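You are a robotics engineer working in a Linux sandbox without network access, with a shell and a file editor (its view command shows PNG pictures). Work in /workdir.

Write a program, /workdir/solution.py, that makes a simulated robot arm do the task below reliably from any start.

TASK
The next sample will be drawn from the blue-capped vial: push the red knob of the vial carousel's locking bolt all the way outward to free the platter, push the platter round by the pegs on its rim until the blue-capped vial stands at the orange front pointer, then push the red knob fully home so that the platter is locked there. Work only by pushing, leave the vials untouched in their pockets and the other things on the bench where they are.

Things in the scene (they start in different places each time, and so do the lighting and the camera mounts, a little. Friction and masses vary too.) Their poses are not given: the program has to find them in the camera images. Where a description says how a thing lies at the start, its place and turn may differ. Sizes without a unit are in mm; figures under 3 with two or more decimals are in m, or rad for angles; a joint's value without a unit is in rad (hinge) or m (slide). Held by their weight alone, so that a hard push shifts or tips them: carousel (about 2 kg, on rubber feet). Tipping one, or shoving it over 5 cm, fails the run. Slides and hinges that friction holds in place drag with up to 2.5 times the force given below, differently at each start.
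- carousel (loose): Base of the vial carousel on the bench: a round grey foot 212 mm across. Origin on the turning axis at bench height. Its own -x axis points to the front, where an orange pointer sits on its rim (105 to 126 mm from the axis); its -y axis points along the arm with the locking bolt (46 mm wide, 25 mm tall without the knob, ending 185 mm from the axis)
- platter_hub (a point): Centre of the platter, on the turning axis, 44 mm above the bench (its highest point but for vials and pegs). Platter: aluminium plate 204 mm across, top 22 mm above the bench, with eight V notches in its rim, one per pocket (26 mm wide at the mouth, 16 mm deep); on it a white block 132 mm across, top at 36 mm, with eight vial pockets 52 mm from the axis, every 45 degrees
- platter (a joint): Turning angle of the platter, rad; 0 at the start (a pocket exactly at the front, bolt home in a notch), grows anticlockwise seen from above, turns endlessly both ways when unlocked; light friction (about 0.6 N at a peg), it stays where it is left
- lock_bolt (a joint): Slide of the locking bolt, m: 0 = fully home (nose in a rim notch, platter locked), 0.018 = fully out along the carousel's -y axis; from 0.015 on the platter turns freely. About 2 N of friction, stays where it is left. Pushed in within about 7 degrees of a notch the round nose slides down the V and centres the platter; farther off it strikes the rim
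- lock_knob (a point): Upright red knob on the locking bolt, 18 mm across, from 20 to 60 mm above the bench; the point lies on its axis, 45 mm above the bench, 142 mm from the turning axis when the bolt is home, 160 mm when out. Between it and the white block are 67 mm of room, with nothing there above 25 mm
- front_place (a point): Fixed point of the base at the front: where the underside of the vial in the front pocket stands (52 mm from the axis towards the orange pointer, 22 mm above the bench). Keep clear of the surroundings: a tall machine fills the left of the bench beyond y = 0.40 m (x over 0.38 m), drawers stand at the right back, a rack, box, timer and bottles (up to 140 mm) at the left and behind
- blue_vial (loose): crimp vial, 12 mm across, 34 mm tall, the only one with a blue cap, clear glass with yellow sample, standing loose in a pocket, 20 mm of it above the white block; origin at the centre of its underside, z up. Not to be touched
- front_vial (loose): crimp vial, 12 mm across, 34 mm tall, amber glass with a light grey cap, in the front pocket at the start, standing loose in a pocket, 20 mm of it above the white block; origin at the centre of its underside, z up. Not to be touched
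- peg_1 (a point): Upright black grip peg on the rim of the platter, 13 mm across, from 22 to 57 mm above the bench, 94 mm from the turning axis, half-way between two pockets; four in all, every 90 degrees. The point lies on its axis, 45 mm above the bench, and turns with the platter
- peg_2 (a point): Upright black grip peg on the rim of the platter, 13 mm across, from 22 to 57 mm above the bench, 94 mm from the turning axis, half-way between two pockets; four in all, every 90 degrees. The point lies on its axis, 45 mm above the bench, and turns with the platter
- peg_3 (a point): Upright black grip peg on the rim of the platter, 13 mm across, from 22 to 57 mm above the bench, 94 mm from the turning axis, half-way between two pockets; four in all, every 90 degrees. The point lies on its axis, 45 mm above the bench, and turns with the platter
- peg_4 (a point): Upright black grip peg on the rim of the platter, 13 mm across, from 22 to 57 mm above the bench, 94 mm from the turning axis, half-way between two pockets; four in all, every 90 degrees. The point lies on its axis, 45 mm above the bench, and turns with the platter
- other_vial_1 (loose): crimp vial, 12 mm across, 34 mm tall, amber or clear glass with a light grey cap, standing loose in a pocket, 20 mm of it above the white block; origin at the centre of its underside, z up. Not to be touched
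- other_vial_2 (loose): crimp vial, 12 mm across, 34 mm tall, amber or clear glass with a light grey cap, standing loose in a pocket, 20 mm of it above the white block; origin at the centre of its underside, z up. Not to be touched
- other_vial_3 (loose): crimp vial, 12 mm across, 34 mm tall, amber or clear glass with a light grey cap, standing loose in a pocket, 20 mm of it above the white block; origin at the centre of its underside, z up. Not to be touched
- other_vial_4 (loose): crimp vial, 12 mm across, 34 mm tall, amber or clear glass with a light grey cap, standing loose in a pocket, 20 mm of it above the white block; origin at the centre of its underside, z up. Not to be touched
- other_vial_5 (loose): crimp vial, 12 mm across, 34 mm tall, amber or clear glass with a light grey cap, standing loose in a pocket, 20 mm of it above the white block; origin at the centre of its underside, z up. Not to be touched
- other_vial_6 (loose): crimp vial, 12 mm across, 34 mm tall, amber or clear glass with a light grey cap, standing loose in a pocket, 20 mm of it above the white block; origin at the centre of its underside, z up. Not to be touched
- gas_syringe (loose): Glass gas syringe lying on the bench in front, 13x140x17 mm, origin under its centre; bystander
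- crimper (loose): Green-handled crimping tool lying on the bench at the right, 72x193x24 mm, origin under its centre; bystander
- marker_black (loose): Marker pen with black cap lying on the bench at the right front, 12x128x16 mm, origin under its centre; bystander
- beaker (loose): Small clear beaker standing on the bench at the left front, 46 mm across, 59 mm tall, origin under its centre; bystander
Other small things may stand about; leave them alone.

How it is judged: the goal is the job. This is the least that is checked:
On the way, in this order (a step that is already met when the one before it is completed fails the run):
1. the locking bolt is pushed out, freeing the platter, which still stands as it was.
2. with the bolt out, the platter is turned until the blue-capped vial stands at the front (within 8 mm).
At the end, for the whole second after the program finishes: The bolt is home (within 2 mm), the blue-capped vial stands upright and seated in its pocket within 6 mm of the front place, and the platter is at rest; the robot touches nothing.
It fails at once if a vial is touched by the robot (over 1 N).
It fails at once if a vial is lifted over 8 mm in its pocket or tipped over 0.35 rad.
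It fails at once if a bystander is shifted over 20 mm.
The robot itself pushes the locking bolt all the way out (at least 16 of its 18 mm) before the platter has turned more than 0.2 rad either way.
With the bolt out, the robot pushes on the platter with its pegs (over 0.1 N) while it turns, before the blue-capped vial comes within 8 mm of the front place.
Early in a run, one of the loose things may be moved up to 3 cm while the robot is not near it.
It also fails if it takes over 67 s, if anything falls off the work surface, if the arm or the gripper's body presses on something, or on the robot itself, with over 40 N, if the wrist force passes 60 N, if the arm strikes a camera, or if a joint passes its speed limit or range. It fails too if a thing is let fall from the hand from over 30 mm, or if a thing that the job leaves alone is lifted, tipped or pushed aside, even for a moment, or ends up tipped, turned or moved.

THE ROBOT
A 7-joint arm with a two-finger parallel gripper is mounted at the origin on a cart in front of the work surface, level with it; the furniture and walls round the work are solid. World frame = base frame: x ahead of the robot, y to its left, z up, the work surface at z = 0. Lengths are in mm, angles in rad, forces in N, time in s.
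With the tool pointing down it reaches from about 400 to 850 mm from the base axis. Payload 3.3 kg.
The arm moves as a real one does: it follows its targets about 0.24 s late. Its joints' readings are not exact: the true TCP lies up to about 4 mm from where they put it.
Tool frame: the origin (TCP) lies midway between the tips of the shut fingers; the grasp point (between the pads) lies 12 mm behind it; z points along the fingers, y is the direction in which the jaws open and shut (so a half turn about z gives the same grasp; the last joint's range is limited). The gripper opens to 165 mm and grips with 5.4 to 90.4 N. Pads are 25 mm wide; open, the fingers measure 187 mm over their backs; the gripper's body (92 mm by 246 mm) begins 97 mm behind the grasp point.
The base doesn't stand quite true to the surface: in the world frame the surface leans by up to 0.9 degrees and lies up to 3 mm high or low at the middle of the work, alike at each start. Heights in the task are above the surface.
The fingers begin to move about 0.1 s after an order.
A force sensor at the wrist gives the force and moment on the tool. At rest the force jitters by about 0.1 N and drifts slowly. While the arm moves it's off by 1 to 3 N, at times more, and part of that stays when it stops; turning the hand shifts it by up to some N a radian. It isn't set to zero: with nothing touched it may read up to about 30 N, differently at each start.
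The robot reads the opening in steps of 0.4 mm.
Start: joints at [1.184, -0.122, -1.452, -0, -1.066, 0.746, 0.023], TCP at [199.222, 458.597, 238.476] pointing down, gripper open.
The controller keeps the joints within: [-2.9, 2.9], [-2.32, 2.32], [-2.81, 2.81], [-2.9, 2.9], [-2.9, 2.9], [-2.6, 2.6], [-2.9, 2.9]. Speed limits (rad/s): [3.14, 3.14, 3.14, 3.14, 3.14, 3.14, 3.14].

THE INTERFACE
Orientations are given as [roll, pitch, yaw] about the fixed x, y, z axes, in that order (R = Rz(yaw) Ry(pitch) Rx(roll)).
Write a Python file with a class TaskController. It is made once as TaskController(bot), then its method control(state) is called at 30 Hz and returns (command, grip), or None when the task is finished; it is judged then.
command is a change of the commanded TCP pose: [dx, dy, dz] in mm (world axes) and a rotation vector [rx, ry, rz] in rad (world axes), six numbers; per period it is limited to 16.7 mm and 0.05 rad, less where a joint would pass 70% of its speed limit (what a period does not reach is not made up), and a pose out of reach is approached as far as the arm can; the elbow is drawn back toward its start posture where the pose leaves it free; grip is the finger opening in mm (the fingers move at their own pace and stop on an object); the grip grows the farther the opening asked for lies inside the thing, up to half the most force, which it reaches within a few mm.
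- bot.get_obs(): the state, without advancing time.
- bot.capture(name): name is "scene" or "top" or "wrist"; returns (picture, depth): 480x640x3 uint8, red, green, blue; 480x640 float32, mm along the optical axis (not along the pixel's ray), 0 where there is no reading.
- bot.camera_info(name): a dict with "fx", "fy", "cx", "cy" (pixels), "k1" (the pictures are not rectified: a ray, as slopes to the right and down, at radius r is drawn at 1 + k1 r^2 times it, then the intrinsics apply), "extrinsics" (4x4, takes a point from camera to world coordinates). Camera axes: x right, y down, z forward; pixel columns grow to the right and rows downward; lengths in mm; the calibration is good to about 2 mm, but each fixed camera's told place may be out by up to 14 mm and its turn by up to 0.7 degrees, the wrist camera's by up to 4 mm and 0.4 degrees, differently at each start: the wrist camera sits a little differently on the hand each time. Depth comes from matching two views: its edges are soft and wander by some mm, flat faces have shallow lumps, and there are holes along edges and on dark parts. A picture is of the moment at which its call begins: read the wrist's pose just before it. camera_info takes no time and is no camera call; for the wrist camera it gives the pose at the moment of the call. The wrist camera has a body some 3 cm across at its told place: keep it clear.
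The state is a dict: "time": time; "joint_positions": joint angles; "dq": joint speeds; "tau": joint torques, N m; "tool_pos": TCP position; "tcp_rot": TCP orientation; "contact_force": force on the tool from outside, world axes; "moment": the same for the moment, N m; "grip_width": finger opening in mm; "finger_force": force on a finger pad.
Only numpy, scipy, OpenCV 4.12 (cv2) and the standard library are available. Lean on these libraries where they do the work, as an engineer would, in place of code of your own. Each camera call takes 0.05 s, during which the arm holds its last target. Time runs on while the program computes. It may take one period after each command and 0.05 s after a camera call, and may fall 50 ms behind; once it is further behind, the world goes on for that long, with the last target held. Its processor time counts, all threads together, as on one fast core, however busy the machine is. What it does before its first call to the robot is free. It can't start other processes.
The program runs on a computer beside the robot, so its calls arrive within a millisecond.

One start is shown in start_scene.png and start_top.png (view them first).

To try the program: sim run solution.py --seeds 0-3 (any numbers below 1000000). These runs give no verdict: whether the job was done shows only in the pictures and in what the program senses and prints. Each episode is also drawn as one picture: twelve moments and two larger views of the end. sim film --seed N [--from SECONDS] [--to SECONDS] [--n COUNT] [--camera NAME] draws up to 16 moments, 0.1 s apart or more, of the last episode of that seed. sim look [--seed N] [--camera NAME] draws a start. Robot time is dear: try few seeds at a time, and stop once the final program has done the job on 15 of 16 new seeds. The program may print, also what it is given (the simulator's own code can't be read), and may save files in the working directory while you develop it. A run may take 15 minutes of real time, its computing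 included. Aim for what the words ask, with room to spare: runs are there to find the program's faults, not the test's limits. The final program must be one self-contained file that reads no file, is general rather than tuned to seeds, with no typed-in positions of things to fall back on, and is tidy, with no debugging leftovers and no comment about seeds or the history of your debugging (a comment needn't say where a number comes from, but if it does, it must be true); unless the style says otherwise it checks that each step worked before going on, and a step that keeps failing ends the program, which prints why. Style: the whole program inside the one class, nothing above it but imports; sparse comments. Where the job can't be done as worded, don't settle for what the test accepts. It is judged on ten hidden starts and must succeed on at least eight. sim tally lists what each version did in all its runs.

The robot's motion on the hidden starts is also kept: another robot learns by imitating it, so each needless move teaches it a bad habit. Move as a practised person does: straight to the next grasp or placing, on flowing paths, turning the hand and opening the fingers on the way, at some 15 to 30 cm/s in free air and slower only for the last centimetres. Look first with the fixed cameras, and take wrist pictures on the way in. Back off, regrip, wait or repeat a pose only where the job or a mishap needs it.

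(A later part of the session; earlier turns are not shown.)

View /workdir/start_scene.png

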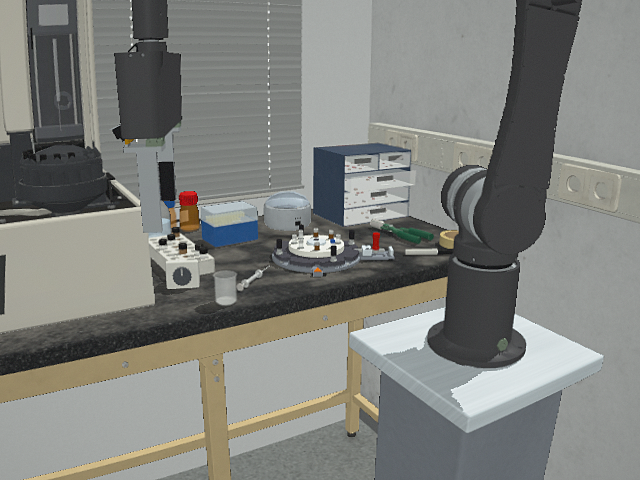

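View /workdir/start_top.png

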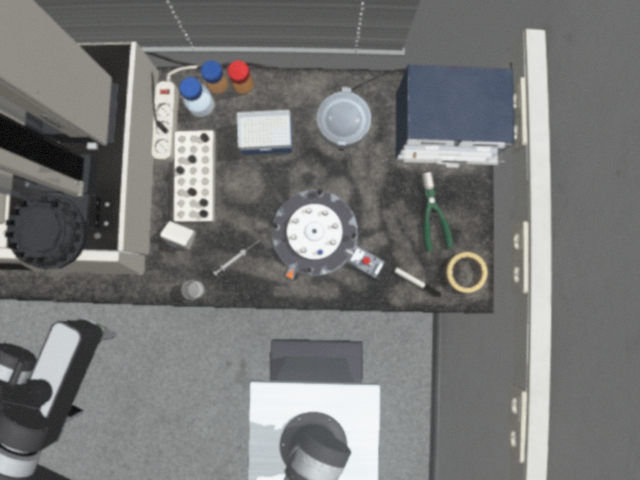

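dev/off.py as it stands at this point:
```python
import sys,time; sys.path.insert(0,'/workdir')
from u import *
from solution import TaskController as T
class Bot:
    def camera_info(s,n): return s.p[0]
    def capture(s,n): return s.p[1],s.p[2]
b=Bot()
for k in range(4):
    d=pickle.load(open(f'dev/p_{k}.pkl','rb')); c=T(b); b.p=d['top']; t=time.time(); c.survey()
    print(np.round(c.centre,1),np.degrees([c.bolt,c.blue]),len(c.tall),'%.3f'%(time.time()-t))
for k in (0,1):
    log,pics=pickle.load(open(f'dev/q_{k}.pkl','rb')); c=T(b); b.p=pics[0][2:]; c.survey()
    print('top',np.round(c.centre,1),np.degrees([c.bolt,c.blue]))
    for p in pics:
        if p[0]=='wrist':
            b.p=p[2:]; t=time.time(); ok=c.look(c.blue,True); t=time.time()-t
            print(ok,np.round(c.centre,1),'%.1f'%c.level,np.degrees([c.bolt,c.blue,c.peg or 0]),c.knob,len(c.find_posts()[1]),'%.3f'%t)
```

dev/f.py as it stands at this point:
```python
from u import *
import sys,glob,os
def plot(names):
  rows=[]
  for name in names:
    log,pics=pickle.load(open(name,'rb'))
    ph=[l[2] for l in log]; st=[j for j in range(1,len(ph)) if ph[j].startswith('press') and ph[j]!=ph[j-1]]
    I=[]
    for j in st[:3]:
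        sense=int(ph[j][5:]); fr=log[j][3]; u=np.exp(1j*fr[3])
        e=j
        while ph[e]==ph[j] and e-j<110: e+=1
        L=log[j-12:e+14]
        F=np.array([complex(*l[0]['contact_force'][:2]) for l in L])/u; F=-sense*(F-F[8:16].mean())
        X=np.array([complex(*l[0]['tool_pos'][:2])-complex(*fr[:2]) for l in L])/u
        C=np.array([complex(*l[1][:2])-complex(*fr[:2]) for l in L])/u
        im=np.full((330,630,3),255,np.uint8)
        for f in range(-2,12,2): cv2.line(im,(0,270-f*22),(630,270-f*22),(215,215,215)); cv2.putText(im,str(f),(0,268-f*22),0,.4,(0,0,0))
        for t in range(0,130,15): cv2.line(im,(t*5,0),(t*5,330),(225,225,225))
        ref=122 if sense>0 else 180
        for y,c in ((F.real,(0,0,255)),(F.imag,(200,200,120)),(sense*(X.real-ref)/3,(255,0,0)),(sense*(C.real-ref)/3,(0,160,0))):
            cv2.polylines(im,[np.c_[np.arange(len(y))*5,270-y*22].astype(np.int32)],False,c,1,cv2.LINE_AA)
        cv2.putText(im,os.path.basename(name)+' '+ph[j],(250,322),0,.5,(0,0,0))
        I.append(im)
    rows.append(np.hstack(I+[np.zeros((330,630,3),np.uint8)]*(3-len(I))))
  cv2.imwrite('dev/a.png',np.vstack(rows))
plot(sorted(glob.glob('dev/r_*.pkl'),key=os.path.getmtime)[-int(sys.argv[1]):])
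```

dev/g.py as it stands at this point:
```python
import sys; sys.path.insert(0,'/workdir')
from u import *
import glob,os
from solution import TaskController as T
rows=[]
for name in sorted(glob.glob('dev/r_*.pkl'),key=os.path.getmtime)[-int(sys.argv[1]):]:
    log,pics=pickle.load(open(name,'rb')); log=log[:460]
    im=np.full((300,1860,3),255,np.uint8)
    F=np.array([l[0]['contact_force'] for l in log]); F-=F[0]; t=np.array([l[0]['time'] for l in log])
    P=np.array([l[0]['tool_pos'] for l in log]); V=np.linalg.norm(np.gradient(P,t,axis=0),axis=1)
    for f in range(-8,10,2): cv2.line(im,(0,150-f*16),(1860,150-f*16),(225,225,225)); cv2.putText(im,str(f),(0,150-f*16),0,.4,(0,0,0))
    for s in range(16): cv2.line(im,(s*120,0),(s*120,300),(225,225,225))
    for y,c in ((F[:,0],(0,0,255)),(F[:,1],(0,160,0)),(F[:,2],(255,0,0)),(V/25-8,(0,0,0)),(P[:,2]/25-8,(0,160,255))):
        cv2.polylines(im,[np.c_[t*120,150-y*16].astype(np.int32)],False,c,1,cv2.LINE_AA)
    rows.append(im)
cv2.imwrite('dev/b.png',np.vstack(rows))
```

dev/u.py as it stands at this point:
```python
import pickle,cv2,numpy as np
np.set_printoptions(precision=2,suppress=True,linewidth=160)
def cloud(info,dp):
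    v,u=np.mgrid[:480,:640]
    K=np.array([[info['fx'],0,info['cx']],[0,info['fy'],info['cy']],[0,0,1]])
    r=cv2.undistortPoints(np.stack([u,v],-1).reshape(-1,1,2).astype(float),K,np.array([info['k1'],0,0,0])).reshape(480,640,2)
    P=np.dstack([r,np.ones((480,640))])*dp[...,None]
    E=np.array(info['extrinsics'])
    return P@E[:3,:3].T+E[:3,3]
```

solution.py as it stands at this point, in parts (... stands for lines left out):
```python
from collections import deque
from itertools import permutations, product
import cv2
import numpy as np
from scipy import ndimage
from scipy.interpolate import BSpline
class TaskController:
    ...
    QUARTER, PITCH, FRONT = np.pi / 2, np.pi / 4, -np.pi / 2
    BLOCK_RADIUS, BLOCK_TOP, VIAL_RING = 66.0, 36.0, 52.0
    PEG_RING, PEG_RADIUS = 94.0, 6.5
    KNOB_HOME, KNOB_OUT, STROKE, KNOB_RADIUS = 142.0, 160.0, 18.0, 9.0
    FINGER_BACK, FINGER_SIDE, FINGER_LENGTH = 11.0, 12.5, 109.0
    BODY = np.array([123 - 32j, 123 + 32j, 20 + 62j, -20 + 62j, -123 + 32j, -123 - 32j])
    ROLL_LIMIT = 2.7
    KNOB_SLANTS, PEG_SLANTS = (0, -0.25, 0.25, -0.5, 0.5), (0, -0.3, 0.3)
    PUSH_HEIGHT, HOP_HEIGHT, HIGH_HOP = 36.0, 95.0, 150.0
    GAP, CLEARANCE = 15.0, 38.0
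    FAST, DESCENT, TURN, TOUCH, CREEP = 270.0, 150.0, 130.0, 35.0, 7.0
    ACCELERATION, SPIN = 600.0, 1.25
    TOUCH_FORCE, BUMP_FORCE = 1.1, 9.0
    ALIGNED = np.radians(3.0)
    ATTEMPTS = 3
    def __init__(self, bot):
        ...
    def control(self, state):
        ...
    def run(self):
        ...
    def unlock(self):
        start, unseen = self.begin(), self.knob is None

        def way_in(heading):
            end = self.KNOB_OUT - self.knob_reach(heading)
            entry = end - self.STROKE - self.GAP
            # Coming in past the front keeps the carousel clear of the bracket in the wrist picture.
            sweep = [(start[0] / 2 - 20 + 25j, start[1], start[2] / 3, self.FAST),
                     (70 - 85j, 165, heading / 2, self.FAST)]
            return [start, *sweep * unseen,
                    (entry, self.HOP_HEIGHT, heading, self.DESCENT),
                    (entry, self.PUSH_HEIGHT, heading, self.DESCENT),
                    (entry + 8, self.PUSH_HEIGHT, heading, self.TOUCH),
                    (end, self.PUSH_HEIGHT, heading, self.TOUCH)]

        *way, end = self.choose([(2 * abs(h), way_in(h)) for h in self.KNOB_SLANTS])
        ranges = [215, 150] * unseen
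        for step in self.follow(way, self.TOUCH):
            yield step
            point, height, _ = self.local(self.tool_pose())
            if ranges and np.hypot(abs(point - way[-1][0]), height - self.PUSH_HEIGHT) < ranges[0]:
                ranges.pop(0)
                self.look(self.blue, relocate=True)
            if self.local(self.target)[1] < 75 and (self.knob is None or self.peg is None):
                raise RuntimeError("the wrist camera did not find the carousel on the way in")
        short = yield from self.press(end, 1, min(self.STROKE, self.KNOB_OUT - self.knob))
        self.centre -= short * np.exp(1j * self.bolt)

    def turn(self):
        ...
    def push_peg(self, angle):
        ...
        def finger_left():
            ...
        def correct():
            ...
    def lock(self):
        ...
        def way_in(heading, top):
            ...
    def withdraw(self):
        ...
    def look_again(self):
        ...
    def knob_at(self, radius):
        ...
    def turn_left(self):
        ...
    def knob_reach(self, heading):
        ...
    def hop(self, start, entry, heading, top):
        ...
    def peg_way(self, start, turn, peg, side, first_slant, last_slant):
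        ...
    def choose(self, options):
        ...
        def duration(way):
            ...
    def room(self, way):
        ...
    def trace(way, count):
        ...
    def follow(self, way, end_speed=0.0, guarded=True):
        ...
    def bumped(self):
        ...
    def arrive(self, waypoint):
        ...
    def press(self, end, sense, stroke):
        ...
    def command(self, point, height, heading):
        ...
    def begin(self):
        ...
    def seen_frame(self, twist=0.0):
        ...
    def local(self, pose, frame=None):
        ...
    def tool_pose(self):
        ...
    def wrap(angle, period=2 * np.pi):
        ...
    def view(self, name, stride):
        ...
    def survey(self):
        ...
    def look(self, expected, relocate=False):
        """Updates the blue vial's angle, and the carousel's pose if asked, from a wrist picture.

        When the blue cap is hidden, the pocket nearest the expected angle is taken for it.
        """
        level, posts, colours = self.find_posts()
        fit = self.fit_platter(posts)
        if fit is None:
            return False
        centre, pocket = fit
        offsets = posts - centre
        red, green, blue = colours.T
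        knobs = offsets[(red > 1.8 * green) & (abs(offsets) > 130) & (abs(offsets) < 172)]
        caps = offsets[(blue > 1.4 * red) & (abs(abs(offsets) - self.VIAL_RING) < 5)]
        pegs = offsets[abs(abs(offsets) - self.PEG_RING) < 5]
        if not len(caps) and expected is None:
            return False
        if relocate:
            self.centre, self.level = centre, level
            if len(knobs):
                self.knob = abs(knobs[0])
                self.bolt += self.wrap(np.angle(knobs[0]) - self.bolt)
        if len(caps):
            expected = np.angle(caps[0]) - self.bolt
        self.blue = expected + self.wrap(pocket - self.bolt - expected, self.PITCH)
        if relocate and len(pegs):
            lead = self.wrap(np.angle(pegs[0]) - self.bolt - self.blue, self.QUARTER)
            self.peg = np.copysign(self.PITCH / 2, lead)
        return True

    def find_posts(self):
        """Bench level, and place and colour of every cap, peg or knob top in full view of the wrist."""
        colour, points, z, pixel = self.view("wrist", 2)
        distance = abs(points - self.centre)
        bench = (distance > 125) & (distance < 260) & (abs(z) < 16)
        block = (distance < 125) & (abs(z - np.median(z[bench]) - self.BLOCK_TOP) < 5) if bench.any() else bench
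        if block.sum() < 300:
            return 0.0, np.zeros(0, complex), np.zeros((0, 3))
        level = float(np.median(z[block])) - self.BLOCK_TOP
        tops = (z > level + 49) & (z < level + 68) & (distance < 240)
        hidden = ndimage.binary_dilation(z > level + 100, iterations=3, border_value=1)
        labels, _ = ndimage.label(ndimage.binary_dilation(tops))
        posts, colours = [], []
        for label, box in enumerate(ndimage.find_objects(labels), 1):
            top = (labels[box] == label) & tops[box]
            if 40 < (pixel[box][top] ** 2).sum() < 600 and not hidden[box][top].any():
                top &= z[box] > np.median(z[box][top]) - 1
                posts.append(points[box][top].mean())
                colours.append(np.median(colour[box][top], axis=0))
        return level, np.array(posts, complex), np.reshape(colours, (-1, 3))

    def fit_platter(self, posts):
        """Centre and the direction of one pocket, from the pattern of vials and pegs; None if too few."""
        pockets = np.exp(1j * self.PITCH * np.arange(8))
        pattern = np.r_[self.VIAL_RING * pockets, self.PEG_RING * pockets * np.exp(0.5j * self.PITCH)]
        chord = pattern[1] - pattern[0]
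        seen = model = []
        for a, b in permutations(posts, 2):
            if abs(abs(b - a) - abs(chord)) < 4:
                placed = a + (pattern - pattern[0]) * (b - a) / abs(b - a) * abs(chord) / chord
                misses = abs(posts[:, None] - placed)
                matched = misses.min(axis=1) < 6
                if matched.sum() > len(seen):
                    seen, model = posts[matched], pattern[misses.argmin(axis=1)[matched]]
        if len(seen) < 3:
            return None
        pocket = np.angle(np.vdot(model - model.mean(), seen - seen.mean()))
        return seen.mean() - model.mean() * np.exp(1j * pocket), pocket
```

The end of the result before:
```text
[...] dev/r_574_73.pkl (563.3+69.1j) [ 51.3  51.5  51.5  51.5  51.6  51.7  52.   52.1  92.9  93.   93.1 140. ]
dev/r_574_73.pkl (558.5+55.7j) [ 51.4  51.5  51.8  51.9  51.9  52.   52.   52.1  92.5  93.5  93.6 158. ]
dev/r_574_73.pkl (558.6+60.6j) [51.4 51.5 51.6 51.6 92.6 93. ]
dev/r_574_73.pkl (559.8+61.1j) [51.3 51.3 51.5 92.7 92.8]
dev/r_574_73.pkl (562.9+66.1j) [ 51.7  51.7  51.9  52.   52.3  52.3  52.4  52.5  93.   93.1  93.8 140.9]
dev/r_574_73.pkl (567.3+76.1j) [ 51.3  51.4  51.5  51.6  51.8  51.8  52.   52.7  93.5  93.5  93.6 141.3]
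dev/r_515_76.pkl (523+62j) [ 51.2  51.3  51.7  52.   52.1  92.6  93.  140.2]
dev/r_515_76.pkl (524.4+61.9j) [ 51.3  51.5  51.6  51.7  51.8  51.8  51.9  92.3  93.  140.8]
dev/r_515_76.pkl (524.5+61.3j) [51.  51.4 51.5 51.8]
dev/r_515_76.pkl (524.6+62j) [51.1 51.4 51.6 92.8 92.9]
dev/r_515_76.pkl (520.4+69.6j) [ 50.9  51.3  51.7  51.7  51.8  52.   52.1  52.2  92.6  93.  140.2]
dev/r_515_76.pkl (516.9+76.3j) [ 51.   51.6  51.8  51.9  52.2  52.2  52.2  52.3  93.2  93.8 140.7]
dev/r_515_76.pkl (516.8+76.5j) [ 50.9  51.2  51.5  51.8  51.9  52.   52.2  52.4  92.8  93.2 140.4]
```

```bash
cd /workdir; python3 - <<'E'
s=open('solution.py').read()
def rep(a,b):
    global s
    assert s.count(a)==1,a
    s=s.replace(a,b)
rep('''                top &= z[box] > np.median(z[box][top]) - 1
''','')
rep('''        pocket = np.angle(np.vdot(model - model.mean(), seen - seen.mean()))
        return seen.mean() - model.mean() * np.exp(1j * pocket), pocket
''','''        return np.polynomial.polynomial.polyfit(model, seen, 1)
''')
rep('"""Centre and the direction of one pocket, from the pattern of vials and pegs; None if too few."""','"""Centre and complex scale (its angle points at a pocket) of the pattern of vials and pegs."""')
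rep('''        centre, pocket = fit
        offsets = posts - centre
''','''        centre, scale = fit
        offsets = (posts - centre) / abs(scale)
''')
rep("self.wrap(pocket - self.bolt - expected","self.wrap(np.angle(scale) - self.bolt - expected")
rep('''        short = yield from self.press(end, 1, min(self.STROKE, self.KNOB_OUT - self.knob))
''','''        stroke = self.STROKE if self.knob < self.KNOB_HOME + 3 else self.KNOB_OUT - self.knob
        short = yield from self.press(end, 1, stroke)
''')
open('solution.py','w').write(s)
E
python3 dev/off.py | tail -9; python3 dev/mk.py; sim run dev/run.py --seeds 1-2; sim run dev/run.py --seeds 42; sim run dev/run.py --seeds 44;  python3 dev/f.py 4; python3 dev/g.py 4
```

View /workdir/dev/a.png

View /workdir/dev/b.png

```text
top (574.5+73j) [-113.65   44.77]
True (560.4+68.6j) 3.6 [-113.65   44.31  -22.5 ] None 10 0.020
True (561.5+68.9j) 3.4 [-113.98   44.73  -22.5 ] 140.47612173930025 13 0.013
True (562.4+69j) 3.2 [-114.05   44.96  -22.5 ] 141.289050106149 11 0.013
True (563.5+68.9j) 3.1 [-113.98   44.91  -22.5 ] 141.2984924054981 12 0.013
True (563.7+69j) 3.0 [-113.98   44.9   -22.5 ] 141.2984924054981 11 0.012
True (564.5+70j) 2.9 [-113.98   44.63  -22.5 ] 141.2984924054981 7 0.012
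True (561.8+70.3j) 3.2 [-113.98   44.79  -22.5 ] 141.2984924054981 7 0.012
True (562.2+73.3j) 3.1 [-113.98   44.93  -22.5 ] 141.2984924054981 7 0.012
seed 1: ran (15.4 s)
  peaks (forces smoothed over 0.04 s; joint_speed as a share of its limit): {'wrist_N': 6.57, 'joint_speed': 0.45}
  printed:
    top (516+76j) [-64. -46.]
      plan n 7 room 35 end h 0
    2.22 look True n 8 (523.1+62.1j) lvl 4.6 bolt -64.6 blue -45.3 twist 0.0 141.1
    2.57 look True n 10 (524.4+62.1j) lvl 4.5 bolt -64.9 blue -44.7 twist 0.0 142.0
    4.65 press short -1.9
      plan n 8 room 28 end h -23
    6.48 look True n 4 (525.2+60.4j) lvl 4.5 bolt -64.9 blue -62.5 twist 0.0 142.0
    7.17 look True n 5 (525.2+60.4j) lvl 4.5 bolt -64.9 blue -89.5 twist 0.1 142.0
      plan n 7 room 41 end h 90
    11.05 press short -0.3
    Done: the platter is locked with the blue-capped vial at the front.
    finished 11.95
    14.05 look True n 11 (525.2+61.7j) lvl 4.6 bolt -64.8 blue -89.9 twist 0.0 142.1
    log 515_76
seed 2: ran (16.07 s)
  peaks (forces smoothed over 0.04 s; joint_speed as a share of its limit): {'wrist_N': 8.62, 'joint_speed': 0.39}
  printed:
    top (574+73j) [-114.   45.]
      plan n 7 room 173 end h 0
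    2.18 look True n 12 (561.9+68.9j) lvl 3.3 bolt -114.3 blue 45.2 twist 0.0 141.8
    2.47 look True n 12 (563.2+69j) lvl 3.1 bolt -114.3 blue 45.3 twist 0.0 141.2
    4.48 press short 2.4
      plan n 14 room 111 end h -112
    7.68 look True n 6 (564.2+71.3j) lvl 3.1 bolt -114.3 blue -62.5 twist 0.0 141.2
    8.40 look True n 5 (564.2+71.3j) lvl 3.1 bolt -114.3 blue -89.3 twist 0.3 141.2
      plan n 7 room 109 end h -90
    11.75 press short -0.3
    Done: the platter is locked with the blue-capped vial at the front.
    finished 12.68
    14.72 look True n 11 (563.8+68.4j) lvl 3.0 bolt -114.3 blue 270.4 twist 0.0 140.6
    log 574_73
seed 1 drawn, picture: /workdir/pics/film_10_1.png
seed 2 drawn, picture: /workdir/pics/film_10_2.png
2 run
seed 42: ran (15.43 s)
  peaks (forces smoothed over 0.04 s; joint_speed as a share of its limit): {'wrist_N': 6.51, 'joint_speed': 0.43}
  printed:
    top (591-68j) [-80.  -1.]
      plan n 7 room 6 end h 0
    2.78 look True n 9 (586.6-57.8j) lvl 2.2 bolt -79.1 blue 0.0 twist 0.0 141.9
    3.07 look True n 10 (587.4-57.7j) lvl 2.1 bolt -79.2 blue -0.0 twist 0.0 140.8
    5.15 press short -0.3
      plan n 11 room 3 end h -67
    7.68 look True n 5 (587.4-58j) lvl 2.1 bolt -79.2 blue -64.4 twist 0.0 140.8
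    8.33 look True n 5 (587.4-58j) lvl 2.1 bolt -79.2 blue -89.3 twist 1.2 140.8
      plan n 7 room 2 end h -14
    11.85 press short 0.2
    Done: the platter is locked with the blue-capped vial at the front.
    finished 12.72
    14.08 look True n 12 (588-57.6j) lvl 2.0 bolt -79.3 blue -90.1 twist 0.0 143.0
    log 590_-68
seed 42 drawn, picture: /workdir/pics/film_11_42.png
1 run
seed 44: ran (19.3 s)
  peaks (forces smoothed over 0.04 s; joint_speed as a share of its limit): {'wrist_N': 7.36, 'joint_speed': 0.45}
  printed:
    top (590+70j) [-64.  93.]
      plan n 7 room 24 end h 0
    2.42 look True n 8 (575.8+72.4j) lvl 4.4 bolt -63.6 blue 89.8 twist 0.0 141.8
    2.70 look True n 10 (577.1+72.8j) lvl 4.4 bolt -63.8 blue 90.2 twist 0.0 142.0
    4.85 press short -1.2
      plan n 17 room 25 end h -158
    8.72 look True n 5 (577.6+71.7j) lvl 4.4 bolt -63.8 blue -62.5 twist 0.0 142.0
    9.43 look True n 5 (577.6+71.7j) lvl 4.4 bolt -63.8 blue -89.3 twist 0.7 142.0
      plan n 7 room 40 end h 90
    15.02 press short -0.4
    Done: the platter is locked with the blue-capped vial at the front.
    finished 15.88
    17.95 look True n 12 (577.8+72.9j) lvl 4.2 bolt -63.7 blue -90.0 twist 0.0 141.8
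    log 589_70
seed 44 drawn, picture: /workdir/pics/film_12_44.png
1 run
```

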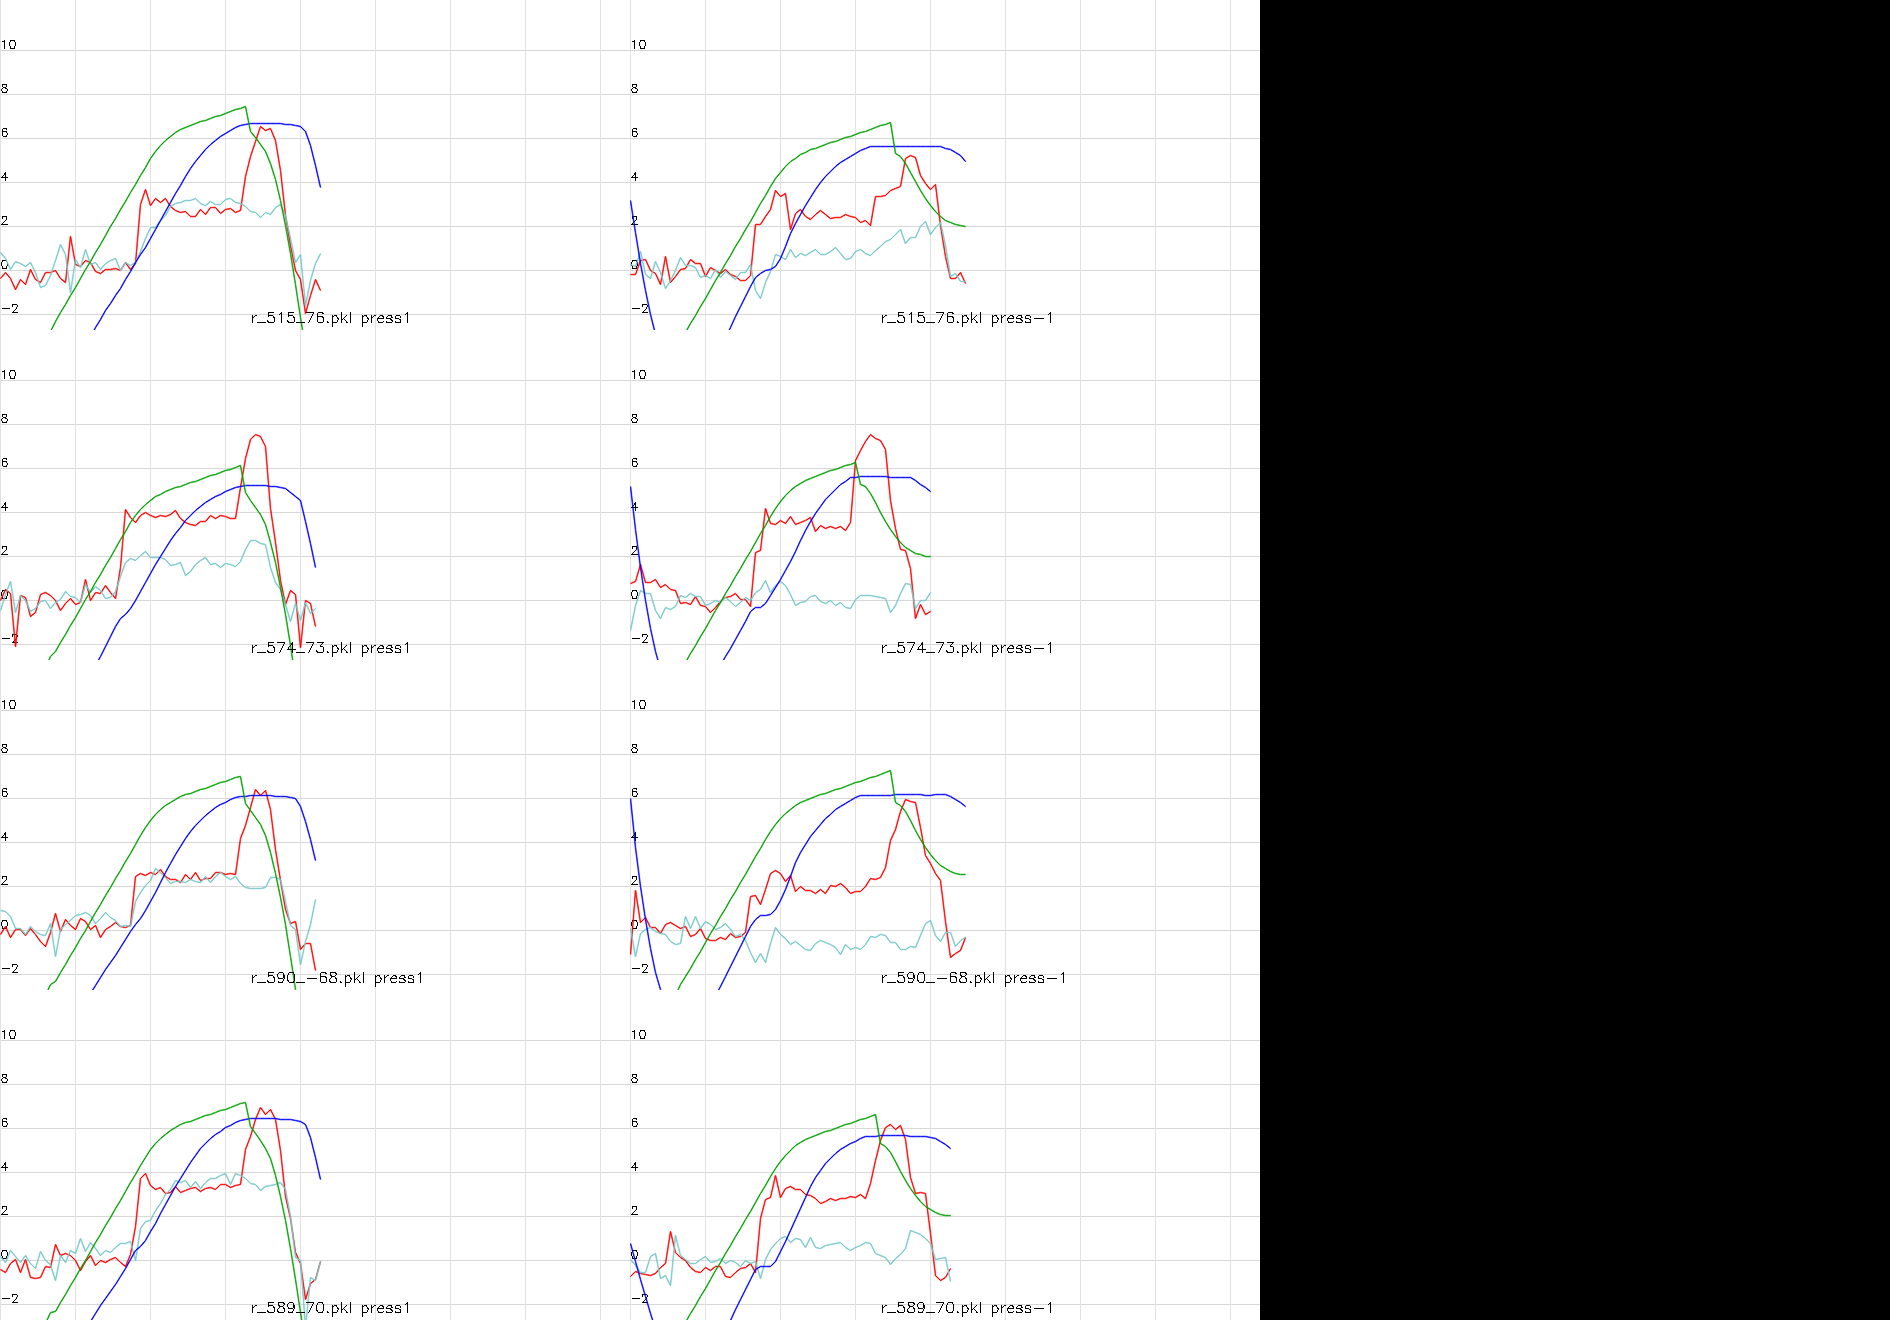

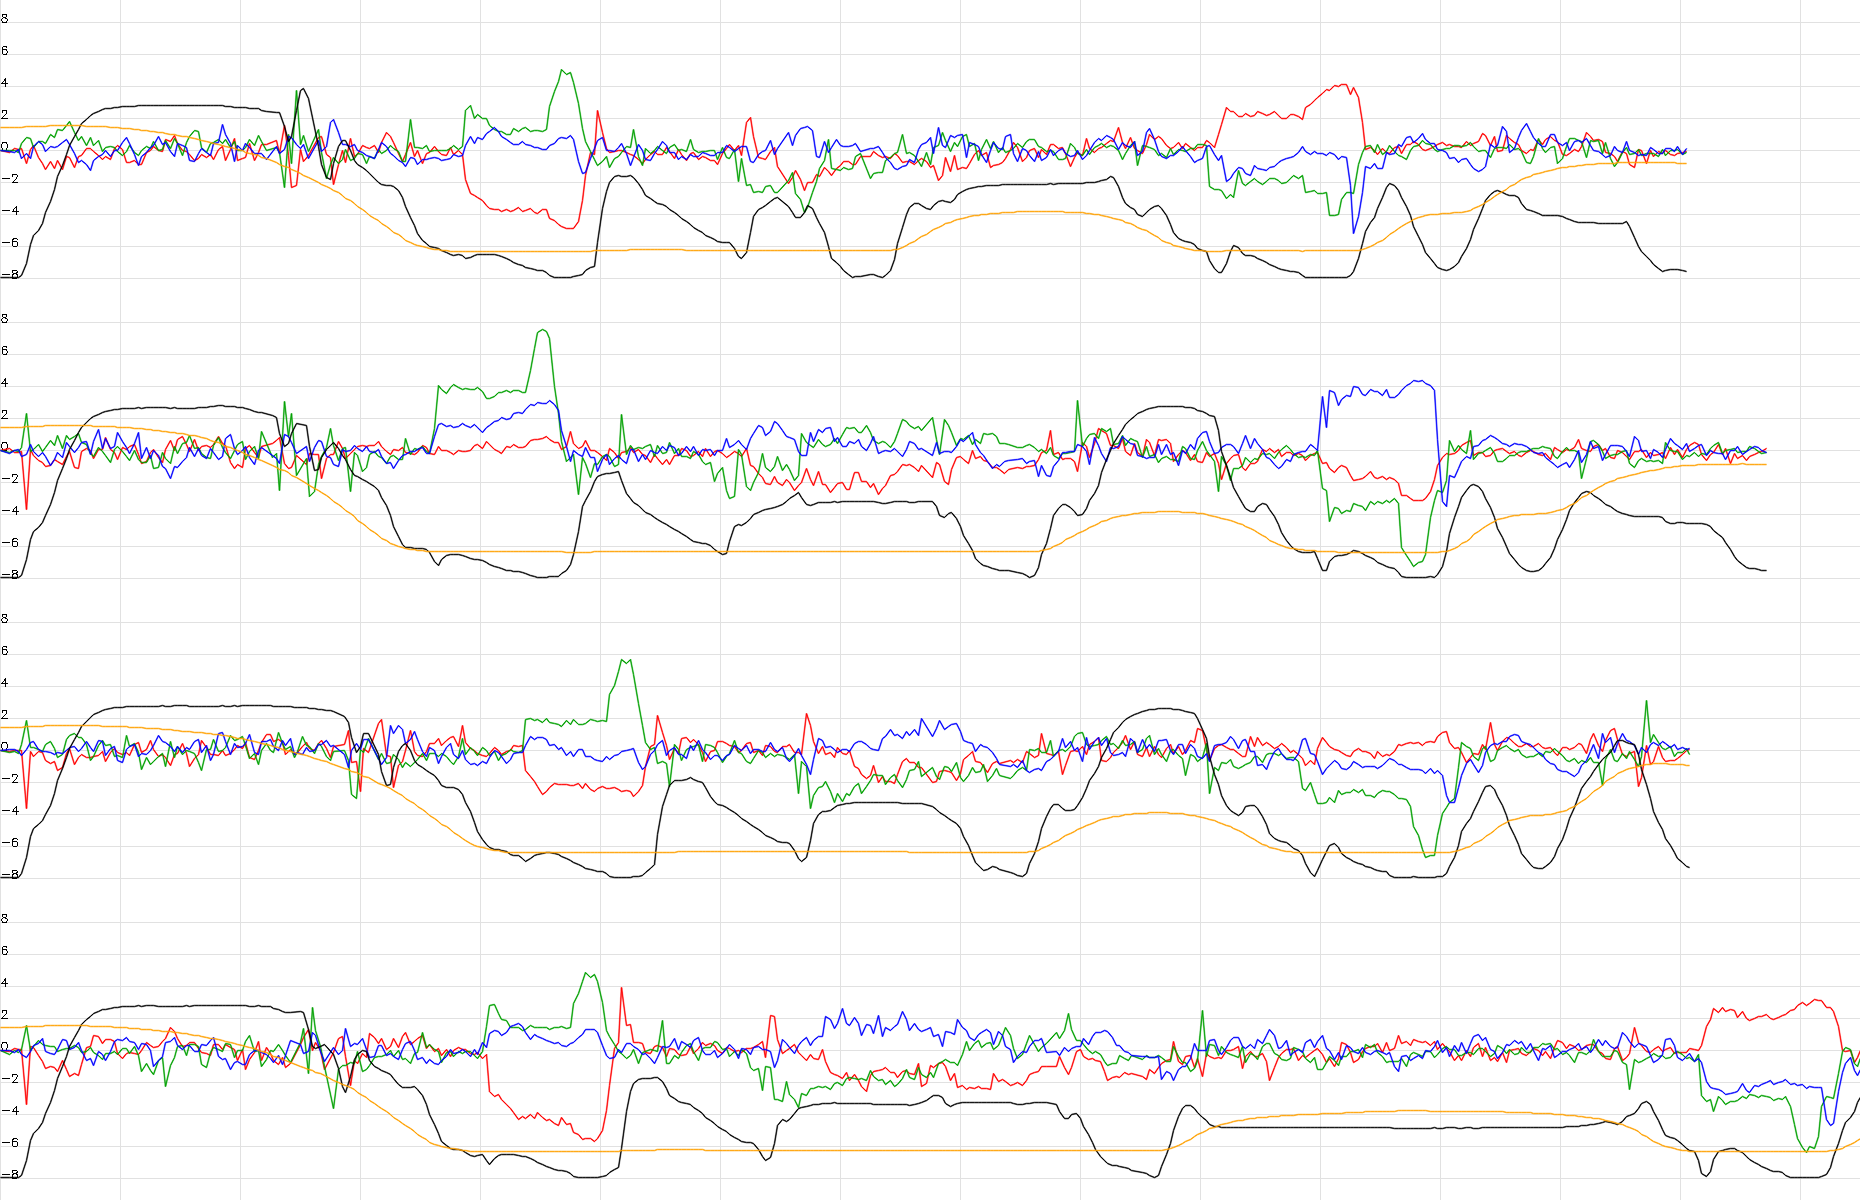

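```bash
cd /workdir; cat > dev/m.py <<'E'
import sys; sys.path.insert(0,'/workdir')
from u import *
from solution import TaskController as T
class Bot:
    def camera_info(s,n): return s.p[0]
    def capture(s,n): return s.p[1],s.p[2]
b=Bot(); I=[]
for name in sys.argv[1:]:
    log,pics=pickle.load(open(f'dev/r_{name}.pkl','rb')); c=T(b); b.p=pics[0][2:]; c.survey()
    im=np.full((800,900,3),255,np.uint8); px=lambda p:(int((250-p.imag)*1.4),int((900-p.real)*1.4))
    for p,h in zip(c.tall,c.tall_heights):
        cv2.circle(im,px(p),6,[int(x) for x in cv2.applyColorMap(np.uint8([[np.clip((h-120)*2.8,0,255)]]),cv2.COLORMAP_TURBO)[0,0]],-1)
    log=[l for l in log if l[2]!='inspect']
    for l in log[60::8]:
        s=l[0]; p=complex(*s['tool_pos'][:2]); h=s['tcp_rot'][2]+np.pi/2
        cv2.polylines(im,[np.int32([px(p+q*np.exp(1j*h)) for q in T.BODY])],True,(190,190,190) if s['tool_pos'][2]>60 else (90,90,90))
    cv2.polylines(im,[np.int32([px(complex(*l[0]['tool_pos'][:2])) for l in log])],False,(0,0,255),2)
    cv2.circle(im,px(complex(*log[-1][3][:2])),92,(255,0,0)); I.append(im)
cv2.imwrite('dev/a.png',np.hstack(I))
E
python3 dev/m.py 590_-68 589_70
```

View /workdir/dev/a.png

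View /workdir/pics/film_11_42.png

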